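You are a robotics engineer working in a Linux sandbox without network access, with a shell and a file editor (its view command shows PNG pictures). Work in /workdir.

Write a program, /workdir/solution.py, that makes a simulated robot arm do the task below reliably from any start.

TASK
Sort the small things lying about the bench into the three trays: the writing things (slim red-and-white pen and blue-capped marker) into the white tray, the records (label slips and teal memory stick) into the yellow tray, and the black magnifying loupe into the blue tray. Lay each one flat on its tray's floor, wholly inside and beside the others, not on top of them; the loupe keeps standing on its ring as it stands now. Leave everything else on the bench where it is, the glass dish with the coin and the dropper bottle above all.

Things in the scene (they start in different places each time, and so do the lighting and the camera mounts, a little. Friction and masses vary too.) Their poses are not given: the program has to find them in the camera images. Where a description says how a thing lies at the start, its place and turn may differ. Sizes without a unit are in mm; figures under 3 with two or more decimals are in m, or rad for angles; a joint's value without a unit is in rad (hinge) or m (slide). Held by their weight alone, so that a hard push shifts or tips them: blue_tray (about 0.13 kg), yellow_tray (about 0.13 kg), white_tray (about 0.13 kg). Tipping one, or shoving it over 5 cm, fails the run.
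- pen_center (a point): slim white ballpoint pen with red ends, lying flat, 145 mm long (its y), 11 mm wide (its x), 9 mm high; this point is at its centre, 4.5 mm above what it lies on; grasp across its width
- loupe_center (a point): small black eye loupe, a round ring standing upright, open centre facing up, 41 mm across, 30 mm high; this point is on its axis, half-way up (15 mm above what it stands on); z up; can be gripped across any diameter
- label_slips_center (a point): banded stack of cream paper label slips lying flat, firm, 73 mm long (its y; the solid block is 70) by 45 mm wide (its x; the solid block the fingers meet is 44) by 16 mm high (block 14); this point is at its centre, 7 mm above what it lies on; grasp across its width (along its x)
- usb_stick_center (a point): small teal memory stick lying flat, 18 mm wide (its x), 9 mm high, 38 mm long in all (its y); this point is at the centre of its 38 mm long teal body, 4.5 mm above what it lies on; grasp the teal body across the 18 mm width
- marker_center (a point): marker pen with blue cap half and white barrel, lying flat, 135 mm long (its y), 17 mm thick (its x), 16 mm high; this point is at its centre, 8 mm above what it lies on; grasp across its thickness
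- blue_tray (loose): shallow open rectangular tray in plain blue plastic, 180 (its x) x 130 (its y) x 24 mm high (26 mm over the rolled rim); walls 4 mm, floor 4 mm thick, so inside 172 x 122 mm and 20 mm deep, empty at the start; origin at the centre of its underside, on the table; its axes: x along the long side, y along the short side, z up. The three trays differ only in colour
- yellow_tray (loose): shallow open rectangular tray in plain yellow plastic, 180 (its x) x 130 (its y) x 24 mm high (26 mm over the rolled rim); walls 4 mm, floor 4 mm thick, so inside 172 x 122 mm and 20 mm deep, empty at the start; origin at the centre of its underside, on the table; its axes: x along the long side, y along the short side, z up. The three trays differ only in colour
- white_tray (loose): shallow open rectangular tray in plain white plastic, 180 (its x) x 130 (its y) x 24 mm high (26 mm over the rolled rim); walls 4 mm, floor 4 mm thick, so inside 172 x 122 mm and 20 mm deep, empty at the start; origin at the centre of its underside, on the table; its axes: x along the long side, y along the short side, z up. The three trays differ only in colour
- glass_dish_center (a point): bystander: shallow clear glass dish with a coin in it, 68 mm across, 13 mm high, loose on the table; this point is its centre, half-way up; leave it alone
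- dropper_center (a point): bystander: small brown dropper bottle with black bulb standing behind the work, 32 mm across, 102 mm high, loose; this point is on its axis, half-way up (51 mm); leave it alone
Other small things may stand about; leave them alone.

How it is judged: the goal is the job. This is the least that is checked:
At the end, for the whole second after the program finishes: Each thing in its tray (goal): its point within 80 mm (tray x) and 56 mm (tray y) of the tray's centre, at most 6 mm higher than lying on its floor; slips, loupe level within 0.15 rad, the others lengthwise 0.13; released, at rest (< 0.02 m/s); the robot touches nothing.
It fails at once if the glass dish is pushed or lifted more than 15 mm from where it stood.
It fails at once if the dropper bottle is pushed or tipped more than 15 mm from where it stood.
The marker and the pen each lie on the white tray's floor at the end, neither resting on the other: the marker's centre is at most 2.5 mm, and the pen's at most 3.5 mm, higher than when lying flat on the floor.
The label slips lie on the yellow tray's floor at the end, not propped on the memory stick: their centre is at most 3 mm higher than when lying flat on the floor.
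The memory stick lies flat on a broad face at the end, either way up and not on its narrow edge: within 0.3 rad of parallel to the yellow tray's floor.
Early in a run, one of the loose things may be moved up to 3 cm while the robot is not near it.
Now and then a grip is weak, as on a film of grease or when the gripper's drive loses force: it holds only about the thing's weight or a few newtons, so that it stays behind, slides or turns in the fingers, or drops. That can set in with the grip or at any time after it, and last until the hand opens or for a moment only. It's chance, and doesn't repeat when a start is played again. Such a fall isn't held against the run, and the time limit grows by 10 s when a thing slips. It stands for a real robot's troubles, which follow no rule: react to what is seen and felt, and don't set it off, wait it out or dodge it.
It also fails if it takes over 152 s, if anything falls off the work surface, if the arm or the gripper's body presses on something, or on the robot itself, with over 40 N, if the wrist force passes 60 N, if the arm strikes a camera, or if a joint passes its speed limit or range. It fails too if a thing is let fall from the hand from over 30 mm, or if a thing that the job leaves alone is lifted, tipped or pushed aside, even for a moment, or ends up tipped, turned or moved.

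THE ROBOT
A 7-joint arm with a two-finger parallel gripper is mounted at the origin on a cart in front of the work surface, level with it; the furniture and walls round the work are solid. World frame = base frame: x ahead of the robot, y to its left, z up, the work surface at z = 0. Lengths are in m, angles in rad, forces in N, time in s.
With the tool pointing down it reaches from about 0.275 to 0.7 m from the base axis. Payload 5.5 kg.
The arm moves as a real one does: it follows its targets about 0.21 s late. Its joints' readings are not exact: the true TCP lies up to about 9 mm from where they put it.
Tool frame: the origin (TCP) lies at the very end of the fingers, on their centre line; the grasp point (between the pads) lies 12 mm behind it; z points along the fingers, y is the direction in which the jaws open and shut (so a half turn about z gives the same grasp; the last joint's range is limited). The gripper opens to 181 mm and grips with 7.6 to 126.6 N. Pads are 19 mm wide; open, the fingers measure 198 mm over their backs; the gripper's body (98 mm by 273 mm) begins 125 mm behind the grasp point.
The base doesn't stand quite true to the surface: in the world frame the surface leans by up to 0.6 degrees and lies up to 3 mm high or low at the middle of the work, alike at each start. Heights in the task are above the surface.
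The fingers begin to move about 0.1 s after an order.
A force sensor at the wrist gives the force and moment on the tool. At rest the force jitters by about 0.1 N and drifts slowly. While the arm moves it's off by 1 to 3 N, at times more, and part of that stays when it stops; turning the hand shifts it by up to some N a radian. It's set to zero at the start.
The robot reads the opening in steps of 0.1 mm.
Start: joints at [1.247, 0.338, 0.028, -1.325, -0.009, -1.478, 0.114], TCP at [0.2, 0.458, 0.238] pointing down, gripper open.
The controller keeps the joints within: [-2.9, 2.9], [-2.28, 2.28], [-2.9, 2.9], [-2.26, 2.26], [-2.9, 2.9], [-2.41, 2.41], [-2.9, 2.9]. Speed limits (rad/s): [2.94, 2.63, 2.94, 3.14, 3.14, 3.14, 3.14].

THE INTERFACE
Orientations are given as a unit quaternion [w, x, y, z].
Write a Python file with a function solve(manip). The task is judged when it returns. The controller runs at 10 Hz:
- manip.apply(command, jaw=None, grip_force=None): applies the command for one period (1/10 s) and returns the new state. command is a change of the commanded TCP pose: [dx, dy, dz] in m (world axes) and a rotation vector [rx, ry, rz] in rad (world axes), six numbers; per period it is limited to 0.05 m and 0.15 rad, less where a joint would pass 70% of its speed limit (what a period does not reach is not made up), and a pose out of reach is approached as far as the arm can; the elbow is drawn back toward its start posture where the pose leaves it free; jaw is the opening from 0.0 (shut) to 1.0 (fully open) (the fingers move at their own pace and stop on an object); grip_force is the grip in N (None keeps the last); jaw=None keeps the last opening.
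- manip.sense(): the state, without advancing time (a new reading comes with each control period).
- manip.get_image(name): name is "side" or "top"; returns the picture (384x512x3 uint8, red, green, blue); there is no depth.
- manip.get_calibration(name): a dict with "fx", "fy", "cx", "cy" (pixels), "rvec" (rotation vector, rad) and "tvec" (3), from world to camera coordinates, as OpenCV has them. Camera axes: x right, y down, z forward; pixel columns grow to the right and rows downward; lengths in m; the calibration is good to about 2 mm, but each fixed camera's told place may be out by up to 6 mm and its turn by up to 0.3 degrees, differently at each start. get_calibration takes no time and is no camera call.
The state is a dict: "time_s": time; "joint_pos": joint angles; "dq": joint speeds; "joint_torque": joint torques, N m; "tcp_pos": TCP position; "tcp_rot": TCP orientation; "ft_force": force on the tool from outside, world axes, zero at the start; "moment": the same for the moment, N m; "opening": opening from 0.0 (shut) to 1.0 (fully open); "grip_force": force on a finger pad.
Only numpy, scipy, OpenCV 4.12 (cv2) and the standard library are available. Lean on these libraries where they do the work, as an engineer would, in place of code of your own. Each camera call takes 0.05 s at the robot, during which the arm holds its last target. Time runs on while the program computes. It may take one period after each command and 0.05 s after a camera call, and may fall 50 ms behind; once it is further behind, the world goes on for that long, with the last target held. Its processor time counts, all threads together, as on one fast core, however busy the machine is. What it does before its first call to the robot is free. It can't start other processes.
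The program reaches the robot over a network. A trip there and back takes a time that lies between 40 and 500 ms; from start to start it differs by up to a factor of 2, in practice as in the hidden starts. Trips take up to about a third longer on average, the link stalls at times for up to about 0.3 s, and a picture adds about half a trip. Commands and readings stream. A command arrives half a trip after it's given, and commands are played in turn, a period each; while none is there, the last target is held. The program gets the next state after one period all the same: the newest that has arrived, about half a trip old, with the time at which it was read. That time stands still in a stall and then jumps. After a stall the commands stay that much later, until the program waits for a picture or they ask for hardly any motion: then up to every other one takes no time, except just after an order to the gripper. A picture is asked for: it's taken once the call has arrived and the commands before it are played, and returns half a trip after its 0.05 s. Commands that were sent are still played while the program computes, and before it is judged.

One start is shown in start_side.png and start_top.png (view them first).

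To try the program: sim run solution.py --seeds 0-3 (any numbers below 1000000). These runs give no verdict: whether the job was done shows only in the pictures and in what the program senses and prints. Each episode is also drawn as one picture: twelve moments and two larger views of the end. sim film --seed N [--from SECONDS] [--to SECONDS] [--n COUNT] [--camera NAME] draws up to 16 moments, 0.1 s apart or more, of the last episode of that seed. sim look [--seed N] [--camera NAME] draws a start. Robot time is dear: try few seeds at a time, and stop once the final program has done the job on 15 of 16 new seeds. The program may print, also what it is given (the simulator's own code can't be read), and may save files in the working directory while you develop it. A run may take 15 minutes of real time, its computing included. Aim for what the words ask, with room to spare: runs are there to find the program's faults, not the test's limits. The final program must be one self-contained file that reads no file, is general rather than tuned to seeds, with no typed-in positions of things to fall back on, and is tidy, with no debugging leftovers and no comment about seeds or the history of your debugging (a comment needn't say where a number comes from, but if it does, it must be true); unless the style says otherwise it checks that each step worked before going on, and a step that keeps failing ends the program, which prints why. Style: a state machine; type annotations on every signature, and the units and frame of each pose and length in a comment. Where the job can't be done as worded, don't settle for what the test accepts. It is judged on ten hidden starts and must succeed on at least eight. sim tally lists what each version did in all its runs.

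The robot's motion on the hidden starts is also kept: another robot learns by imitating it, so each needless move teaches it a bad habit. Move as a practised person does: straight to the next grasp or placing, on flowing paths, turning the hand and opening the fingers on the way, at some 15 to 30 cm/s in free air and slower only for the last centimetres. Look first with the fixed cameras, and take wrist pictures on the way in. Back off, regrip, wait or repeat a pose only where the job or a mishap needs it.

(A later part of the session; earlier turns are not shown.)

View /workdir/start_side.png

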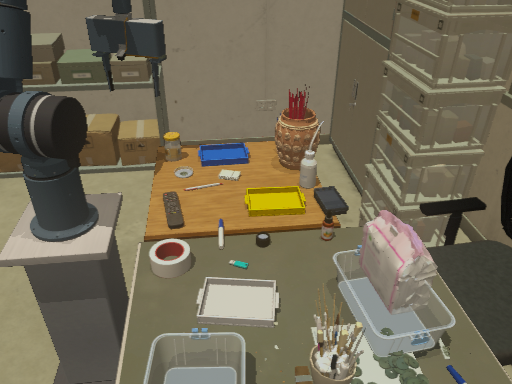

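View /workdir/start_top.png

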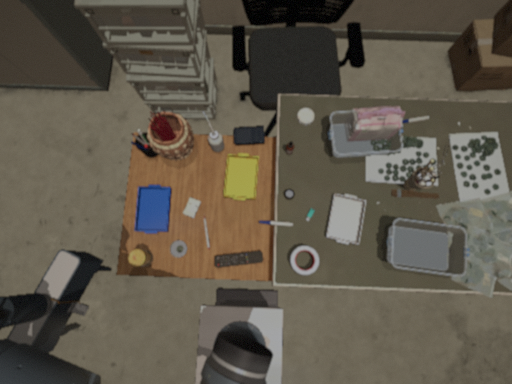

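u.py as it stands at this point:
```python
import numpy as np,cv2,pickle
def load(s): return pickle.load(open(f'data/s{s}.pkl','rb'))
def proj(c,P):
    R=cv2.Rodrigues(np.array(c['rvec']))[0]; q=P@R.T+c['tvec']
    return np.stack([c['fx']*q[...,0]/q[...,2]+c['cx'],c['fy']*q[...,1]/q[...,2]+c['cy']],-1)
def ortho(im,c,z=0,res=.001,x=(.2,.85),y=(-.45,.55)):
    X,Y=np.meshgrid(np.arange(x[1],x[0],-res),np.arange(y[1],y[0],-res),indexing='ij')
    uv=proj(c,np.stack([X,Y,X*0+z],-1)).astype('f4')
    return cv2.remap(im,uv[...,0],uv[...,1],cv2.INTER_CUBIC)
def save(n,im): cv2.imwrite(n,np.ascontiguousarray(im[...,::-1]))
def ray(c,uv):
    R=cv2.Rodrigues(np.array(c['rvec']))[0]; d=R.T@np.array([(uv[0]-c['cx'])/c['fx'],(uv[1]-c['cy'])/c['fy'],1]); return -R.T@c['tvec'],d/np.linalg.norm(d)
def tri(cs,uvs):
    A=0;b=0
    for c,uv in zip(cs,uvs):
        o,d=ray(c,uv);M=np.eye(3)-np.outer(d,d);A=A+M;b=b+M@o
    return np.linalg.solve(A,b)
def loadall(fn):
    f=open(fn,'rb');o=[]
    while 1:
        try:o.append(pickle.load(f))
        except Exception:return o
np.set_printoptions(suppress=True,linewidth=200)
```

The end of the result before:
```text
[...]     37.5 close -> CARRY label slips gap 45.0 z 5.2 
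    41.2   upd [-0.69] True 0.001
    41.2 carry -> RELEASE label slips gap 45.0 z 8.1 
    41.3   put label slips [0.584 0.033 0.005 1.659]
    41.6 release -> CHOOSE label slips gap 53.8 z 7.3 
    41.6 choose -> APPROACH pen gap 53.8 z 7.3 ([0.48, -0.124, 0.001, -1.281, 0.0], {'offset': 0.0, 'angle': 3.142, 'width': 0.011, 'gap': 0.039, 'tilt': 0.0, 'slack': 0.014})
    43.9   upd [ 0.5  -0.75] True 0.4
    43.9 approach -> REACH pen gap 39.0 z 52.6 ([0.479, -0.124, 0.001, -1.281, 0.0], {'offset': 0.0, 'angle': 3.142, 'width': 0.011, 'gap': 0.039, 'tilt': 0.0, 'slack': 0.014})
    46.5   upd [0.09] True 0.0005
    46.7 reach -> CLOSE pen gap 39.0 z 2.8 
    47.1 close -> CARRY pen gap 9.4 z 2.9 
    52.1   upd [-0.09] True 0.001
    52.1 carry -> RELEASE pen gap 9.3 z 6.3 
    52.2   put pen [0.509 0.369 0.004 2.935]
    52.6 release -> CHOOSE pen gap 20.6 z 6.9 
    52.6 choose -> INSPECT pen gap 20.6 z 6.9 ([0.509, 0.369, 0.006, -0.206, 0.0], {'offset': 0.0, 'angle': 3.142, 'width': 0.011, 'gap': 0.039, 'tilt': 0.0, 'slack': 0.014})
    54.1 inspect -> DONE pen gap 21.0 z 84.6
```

View /workdir/pics/film_20_0.png

```bash
cd /workdir; cat > tr.py <<'E'
from u import *
import sys
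L=loadall(f'data/run{sys.argv[1]}.pkl');c=L[0][2]['tcp_pos'].copy()
R=[tuple(map(float,a.split('-'))) for a in sys.argv[2:]];t=0
for e in L:
    if e[0]=='ap':c+=e[1][:3]
    if e[0] in('ap','im'):s=e[3];t=s['time_s']
    if any(a<=t<=b for a,b in R):
        if e[0]=='txt':print('    ',e[1][:60])
        elif e[0]!='cal':print(e[0],'%.2f'%t,'cz %.1f z %.1f'%(c[2]*1e3,s['tcp_pos'][2]*1e3),'exy',((s['tcp_pos']-c)*1e3)[:2].round(1),'fz %.1f gap %.1f g %.1f'%(s['ft_force'][2],s['opening']*181,s['grip_force']),e[2] if e[0]=='ap' and e[2] is not None else '')
E
python3 tr.py 0 3.2-7.2 9.8-12 16.8-18.2 31-32.8 46.2-47.5
```

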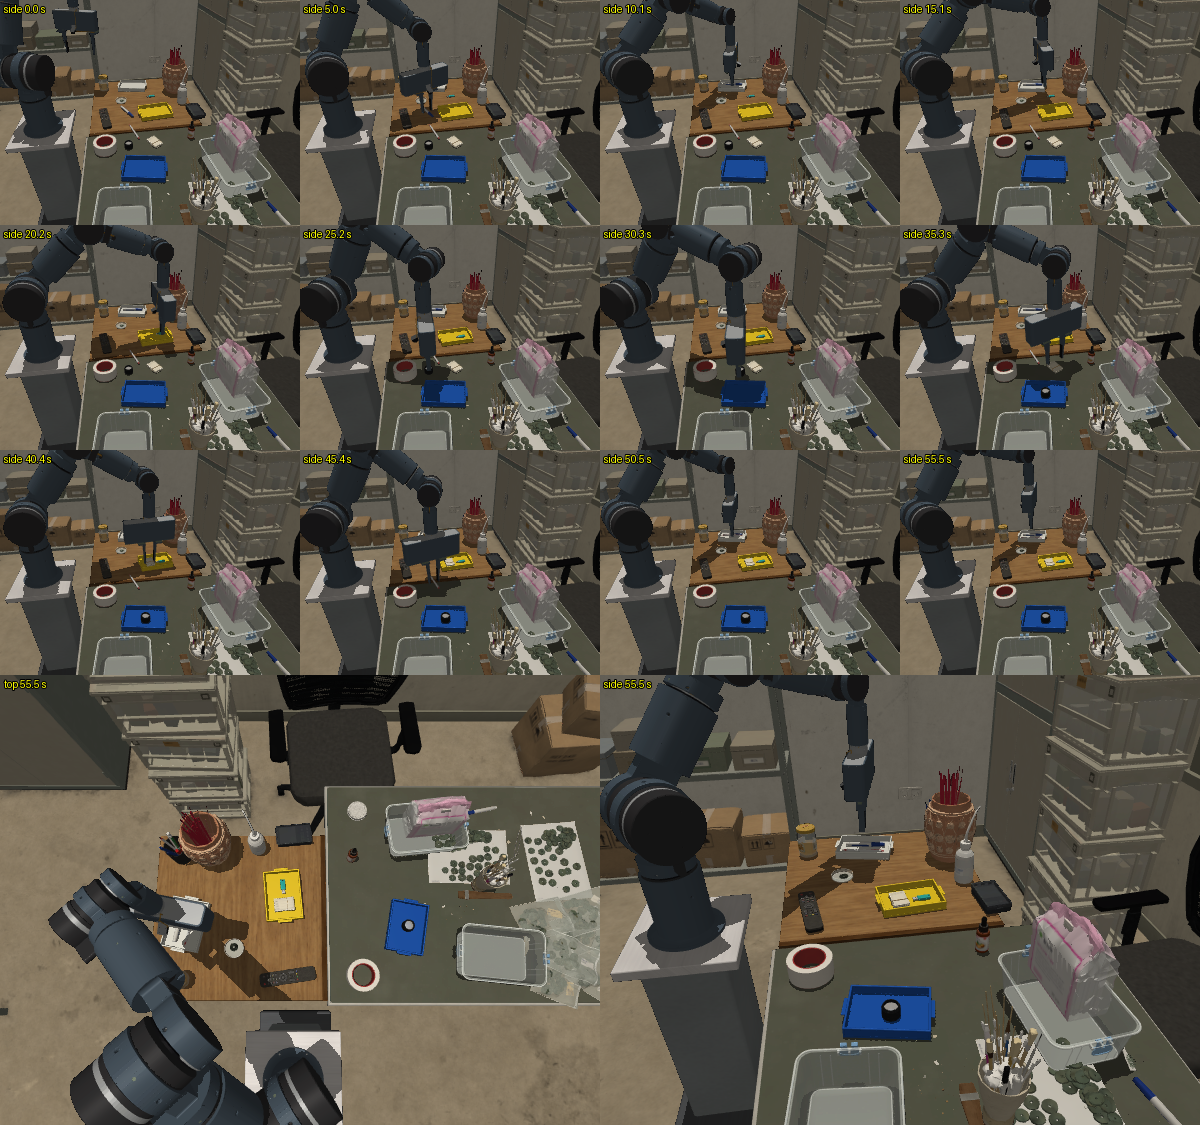

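```text
ap 3.22 cz 66.3 z 104.0 exy [-28.4  39.7] fz 0.9 gap 45.0 g 0.0 
ap 3.33 cz 58.2 z 92.0 exy [-20.6  23. ] fz -0.6 gap 45.0 g 0.0 
ap 3.42 cz 53.1 z 82.4 exy [-13.9  12.4] fz 0.2 gap 45.0 g 0.0 
ap 3.52 cz 50.7 z 73.3 exy [-6.8  4.3] fz -1.2 gap 45.0 g 0.0 
ap 3.62 cz 50.0 z 65.6 exy [-0.5  0.7] fz -1.5 gap 45.0 g 0.0 
im 3.83 cz 50.0 z 54.6 exy [1.  0.7] fz -0.2 gap 45.0 g 0.0 
     3.8   upd [ 1.  -1.5] True 0.4
     3.8 approach -> REACH marker gap 45.0 z 54.6 ([0.458, 0.07, 
ap 3.93 cz 50.0 z 52.5 exy [0.6 0.6] fz -0.7 gap 45.0 g 0.0 0.24861878453038674
ap 4.03 cz 49.1 z 51.7 exy [0.9 0.6] fz 0.1 gap 45.0 g 0.0 
ap 4.12 cz 46.3 z 51.3 exy [1.2 0.8] fz -0.0 gap 45.0 g 0.0 
ap 4.22 cz 40.2 z 50.6 exy [1.7 1.1] fz 0.2 gap 45.0 g 0.0 
ap 4.32 cz 30.5 z 49.3 exy [2.3 1.4] fz -0.1 gap 45.0 g 0.0 
ap 4.43 cz 20.7 z 45.4 exy [2.7 1.4] fz 0.3 gap 45.0 g 0.0 
ap 4.53 cz 14.3 z 39.6 exy [2.7 0.9] fz 0.5 gap 45.0 g 0.0 
ap 4.63 cz 10.1 z 30.4 exy [1.5 0.8] fz -0.4 gap 45.0 g 0.0 
ap 4.72 cz 7.4 z 22.9 exy [0.4 0.4] fz -0.3 gap 45.0 g 0.0 
ap 4.83 cz 5.7 z 16.0 exy [-0.1  0.2] fz -0.7 gap 45.0 g 0.0 
ap 4.93 cz 4.5 z 11.8 exy [-0.1  0.2] fz -0.3 gap 45.0 g 0.0 
ap 5.03 cz 3.8 z 9.2 exy [0.1 0.2] fz -0.4 gap 45.0 g 0.0 
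ap 5.13 cz 3.3 z 7.1 exy [0.2 0.3] fz -0.5 gap 45.0 g 0.0 
ap 5.21 cz 3.0 z 6.0 exy [0.3 0.3] fz -0.1 gap 45.0 g 0.0 
ap 5.32 cz 2.7 z 4.9 exy [0.3 0.3] fz -0.4 gap 45.0 g 0.0 
ap 5.43 cz 2.5 z 4.1 exy [0.2 0.3] fz -0.1 gap 45.0 g 0.0 
ap 5.53 cz 2.2 z 3.7 exy [0.2 0.4] fz -0.2 gap 45.0 g 0.0 
ap 5.63 cz 2.0 z 3.3 exy [0.2 0.4] fz -0.0 gap 45.0 g 0.0 
ap 5.73 cz 1.7 z 3.0 exy [0.2 0.5] fz 0.3 gap 45.0 g 0.0 
ap 5.83 cz 1.5 z 2.7 exy [0.1 0.5] fz -0.2 gap 45.0 g 0.0 
ap 5.92 cz 1.2 z 2.5 exy [0.1 0.5] fz 0.1 gap 45.0 g 0.0 
ap 6.03 cz 1.0 z 2.2 exy [0.1 0.6] fz 6.0 gap 45.0 g 3.0 
     6.0   upd [4.62] True 0.0005
ap 6.12 cz 5.2 z 2.2 exy [0.1 0.6] fz 11.8 gap 45.0 g 6.0 
     6.1 reach -> CLOSE marker gap 45.0 z 2.2 
ap 6.23 cz 5.2 z 2.1 exy [0.1 0.6] fz 17.0 gap 45.0 g 8.6 0.0
im 6.43 cz 5.2 z 2.2 exy [0.3 0.6] fz 11.5 gap 33.2 g 5.8 
ap 6.55 cz 5.2 z 2.2 exy [0.2 0.6] fz 12.7 gap 15.1 g 19.8 
     6.5 close -> CARRY marker gap 15.1 z 2.2 
ap 6.65 cz 6.2 z 2.2 exy [0.2 0.6] fz 12.2 gap 15.1 g 19.7 
ap 6.74 cz 9.4 z 2.2 exy [0.2 0.6] fz 11.0 gap 15.1 g 18.6 
ap 6.83 cz 15.9 z 2.2 exy [-0.1  0.5] fz 7.3 gap 15.1 g 15.7 
ap 6.94 cz 26.4 z 3.0 exy [-3.4 -0. ] fz -0.4 gap 15.1 g 14.0 
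ap 7.04 cz 39.9 z 6.2 exy [-5.9 -0.9] fz -1.1 gap 15.1 g 14.0 
ap 7.14 cz 54.3 z 13.9 exy [-4.9 -3.6] fz 0.4 gap 15.1 g 14.0 
ap 9.83 cz 8.5 z 11.0 exy [0.7 0.2] fz -0.0 gap 15.1 g 14.0 
ap 9.94 cz 8.2 z 9.9 exy [ 0.2 -0. ] fz -0.1 gap 15.1 g 14.0 
ap 10.04 cz 7.9 z 9.1 exy [-0.3 -0.3] fz -0.2 gap 15.1 g 14.0 
ap 10.14 cz 7.6 z 8.4 exy [-0.8 -0.6] fz -0.2 gap 15.1 g 14.0 
ap 10.23 cz 7.3 z 7.8 exy [-1.2 -0.9] fz -0.1 gap 15.1 g 14.0 
ap 10.35 cz 7.0 z 7.1 exy [-1.7 -1.3] fz -0.3 gap 15.1 g 14.0 
ap 10.45 cz 6.7 z 6.5 exy [-2.  -1.6] fz -0.6 gap 15.1 g 14.0 
ap 10.54 cz 6.4 z 6.7 exy [-1.4 -1. ] fz -0.1 gap 15.1 g 14.0 
ap 10.64 cz 6.1 z 7.0 exy [-0.6 -0.4] fz -0.1 gap 15.1 g 14.0 
ap 10.75 cz 5.8 z 6.9 exy [-0.3 -0.1] fz 0.1 gap 15.1 g 14.0 
ap 10.85 cz 5.5 z 6.7 exy [-0.1  0. ] fz -0.1 gap 15.1 g 14.0 
ap 10.95 cz 5.2 z 6.5 exy [-0.   0.1] fz 0.1 gap 15.1 g 14.0 
ap 11.04 cz 4.9 z 6.3 exy [0.  0.1] fz 5.8 gap 15.1 g 16.7 
     11.0   upd [0.83] True 0.001
     11.0 carry -> RELEASE marker gap 15.1 z 6.3 
ap 11.14 cz 7.3 z 6.3 exy [0.  0.1] fz 8.8 gap 15.1 g 18.2 0.14917127071823208
     11.1   put marker [5.170e-01 4.080e-01 5.000e-03 6.077e+00]
im 11.37 cz 7.3 z 6.6 exy [0.5 0.8] fz -0.2 gap 24.0 g 0.0 
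ap 11.47 cz 7.3 z 6.9 exy [0.8 1. ] fz -0.7 gap 26.6 g 0.0 
     11.5 release -> CHOOSE marker gap 26.6 z 6.9 
     11.5 choose -> APPROACH memory stick gap 26.6 z 6.9 ([0.627,
ap 11.57 cz 8.3 z 7.1 exy [1.1 1.2] fz -0.3 gap 26.9 g 0.0 
ap 11.66 cz 11.5 z 7.3 exy [1.1 1.4] fz -0.0 gap 27.0 g 0.0 
ap 11.77 cz 18.0 z 7.7 exy [0.6 0.7] fz -0.2 gap 27.0 g 0.0 
ap 11.88 cz 28.5 z 8.5 exy [-0.1  0.1] fz -0.6 gap 27.0 g 0.0 
ap 11.95 cz 41.9 z 9.6 exy [-0.6  0.1] fz -1.3 gap 27.0 g 0.0 
ap 16.88 cz 6.7 z 15.7 exy [0.1 0.2] fz -0.0 gap 46.0 g 0.0 
ap 16.98 cz 6.1 z 11.8 exy [-0.   0.2] fz -0.1 gap 46.0 g 0.0 
ap 17.08 cz 5.6 z 9.6 exy [0.1 0.2] fz 0.8 gap 46.0 g 0.0 
ap 17.18 cz 5.3 z 7.7 exy [-0.1  0.1] fz 0.1 gap 46.0 g 0.0 
ap 17.27 cz 5.1 z 5.9 exy [-0.4 -0. ] fz -0.2 gap 46.0 g 0.0 
ap 17.38 cz 4.8 z 4.3 exy [-0.8 -0.2] fz -0.5 gap 46.0 g 0.0 
ap 17.47 cz 4.6 z 3.2 exy [-1.  -0.3] fz 14.7 gap 46.0 g 7.5 
     17.5   upd [0.91] True 0.0005
ap 17.57 cz 5.2 z 3.3 exy [-1.  -0.3] fz 3.0 gap 46.0 g 1.7 
     17.6 reach -> CLOSE memory stick gap 46.0 z 3.3 
ap 17.67 cz 5.2 z 3.4 exy [-1.  -0.3] fz 0.4 gap 46.0 g 0.5 0.0
im 17.93 cz 5.2 z 5.1 exy [0.  0.2] fz -0.2 gap 34.2 g 0.0 
ap 18.02 cz 5.2 z 5.5 exy [0.1 0.4] fz -0.4 gap 17.8 g 13.8 
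     18.0 close -> CARRY memory stick gap 17.8 z 5.5 
ap 18.12 cz 6.2 z 5.6 exy [0.2 0.3] fz -0.2 gap 17.8 g 14.0 
ap 31.02 cz 17.4 z 34.5 exy [ 2.8 -0.9] fz -0.9 gap 39.7 g 13.9 
ap 31.12 cz 16.7 z 28.8 exy [ 2.  -0.5] fz -0.6 gap 39.7 g 13.9 
ap 31.23 cz 16.1 z 24.6 exy [ 1.3 -0.1] fz -0.8 gap 39.7 g 13.9 
ap 31.33 cz 15.5 z 21.6 exy [ 0.9 -0. ] fz -0.3 gap 39.7 g 13.9 
ap 31.43 cz 14.9 z 19.6 exy [0.7 0.1] fz -0.4 gap 39.7 g 13.9 
ap 31.53 cz 14.3 z 18.3 exy [0.5 0.1] fz -0.2 gap 39.7 g 13.9 
ap 31.62 cz 13.7 z 17.5 exy [0.4 0.1] fz -0.1 gap 39.7 g 13.9 
ap 31.73 cz 13.1 z 16.6 exy [0.3 0.2] fz -0.0 gap 39.7 g 13.9 
ap 31.82 cz 12.5 z 16.0 exy [0.3 0.2] fz -0.1 gap 39.7 g 13.9 
ap 31.82 cz 12.1 z 16.0 exy [0.3 0.2] fz -0.1 gap 39.7 g 13.9 
     31.8 carry -> RELEASE loupe gap 39.7 z 16.0 
ap 32.02 cz 13.1 z 14.6 exy [0.2 0.2] fz -0.2 gap 39.7 g 13.9 0.281767955801105
     32.0   put loupe [ 5.010e-01 -4.020e-01  6.000e-03  6.077e+0
im 32.40 cz 13.1 z 12.8 exy [0.1 0.3] fz 0.1 gap 49.4 g 0.0 
ap 32.49 cz 13.1 z 12.7 exy [0.1 0.4] fz 0.0 gap 50.8 g 0.0 
     32.5 release -> CHOOSE loupe gap 50.8 z 12.7 
     32.5 choose -> APPROACH label slips gap 50.8 z 12.7 ([0.572,
ap 32.58 cz 14.1 z 12.7 exy [0.1 0.3] fz 0.1 gap 50.9 g 0.0 
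ap 32.69 cz 17.2 z 12.6 exy [0.  0.3] fz 0.3 gap 51.0 g 0.0 
ap 32.80 cz 23.8 z 12.5 exy [0.1 0.3] fz 0.1 gap 51.0 g 0.0 
ap 46.27 cz 2.1 z 3.4 exy [0.2 0.3] fz 0.0 gap 39.0 g 0.0 
ap 46.37 cz 1.8 z 3.2 exy [0.2 0.2] fz -0.1 gap 39.0 g 0.0 
ap 46.47 cz 1.6 z 3.0 exy [0.2 0.2] fz -0.3 gap 39.0 g 0.0 
ap 46.55 cz 1.3 z 2.8 exy [0.2 0.2] fz 8.0 gap 39.0 g 4.0 
     46.5   upd [0.09] True 0.0005
ap 46.67 cz 4.8 z 2.8 exy [0.3 0.2] fz 13.7 gap 39.0 g 6.9 
     46.7 reach -> CLOSE pen gap 39.0 z 2.8 
ap 46.76 cz 4.8 z 2.7 exy [0.3 0.2] fz 19.7 gap 39.0 g 9.9 0.0
im 47.04 cz 4.8 z 2.8 exy [-1.2 -0.3] fz 9.6 gap 27.3 g 5.0 
ap 47.14 cz 4.8 z 2.9 exy [-1.1 -0.3] fz 12.1 gap 9.4 g 14.3 
     47.1 close -> CARRY pen gap 9.4 z 2.9 
ap 47.24 cz 5.8 z 2.9 exy [-1.  -0.3] fz 12.1 gap 9.4 g 14.4 
ap 47.34 cz 8.9 z 2.9 exy [-1.1 -0.3] fz 12.2 gap 9.4 g 14.4 
ap 47.43 cz 15.5 z 2.9 exy [-1.  -0.3] fz 11.9 gap 9.4 g 14.2
```

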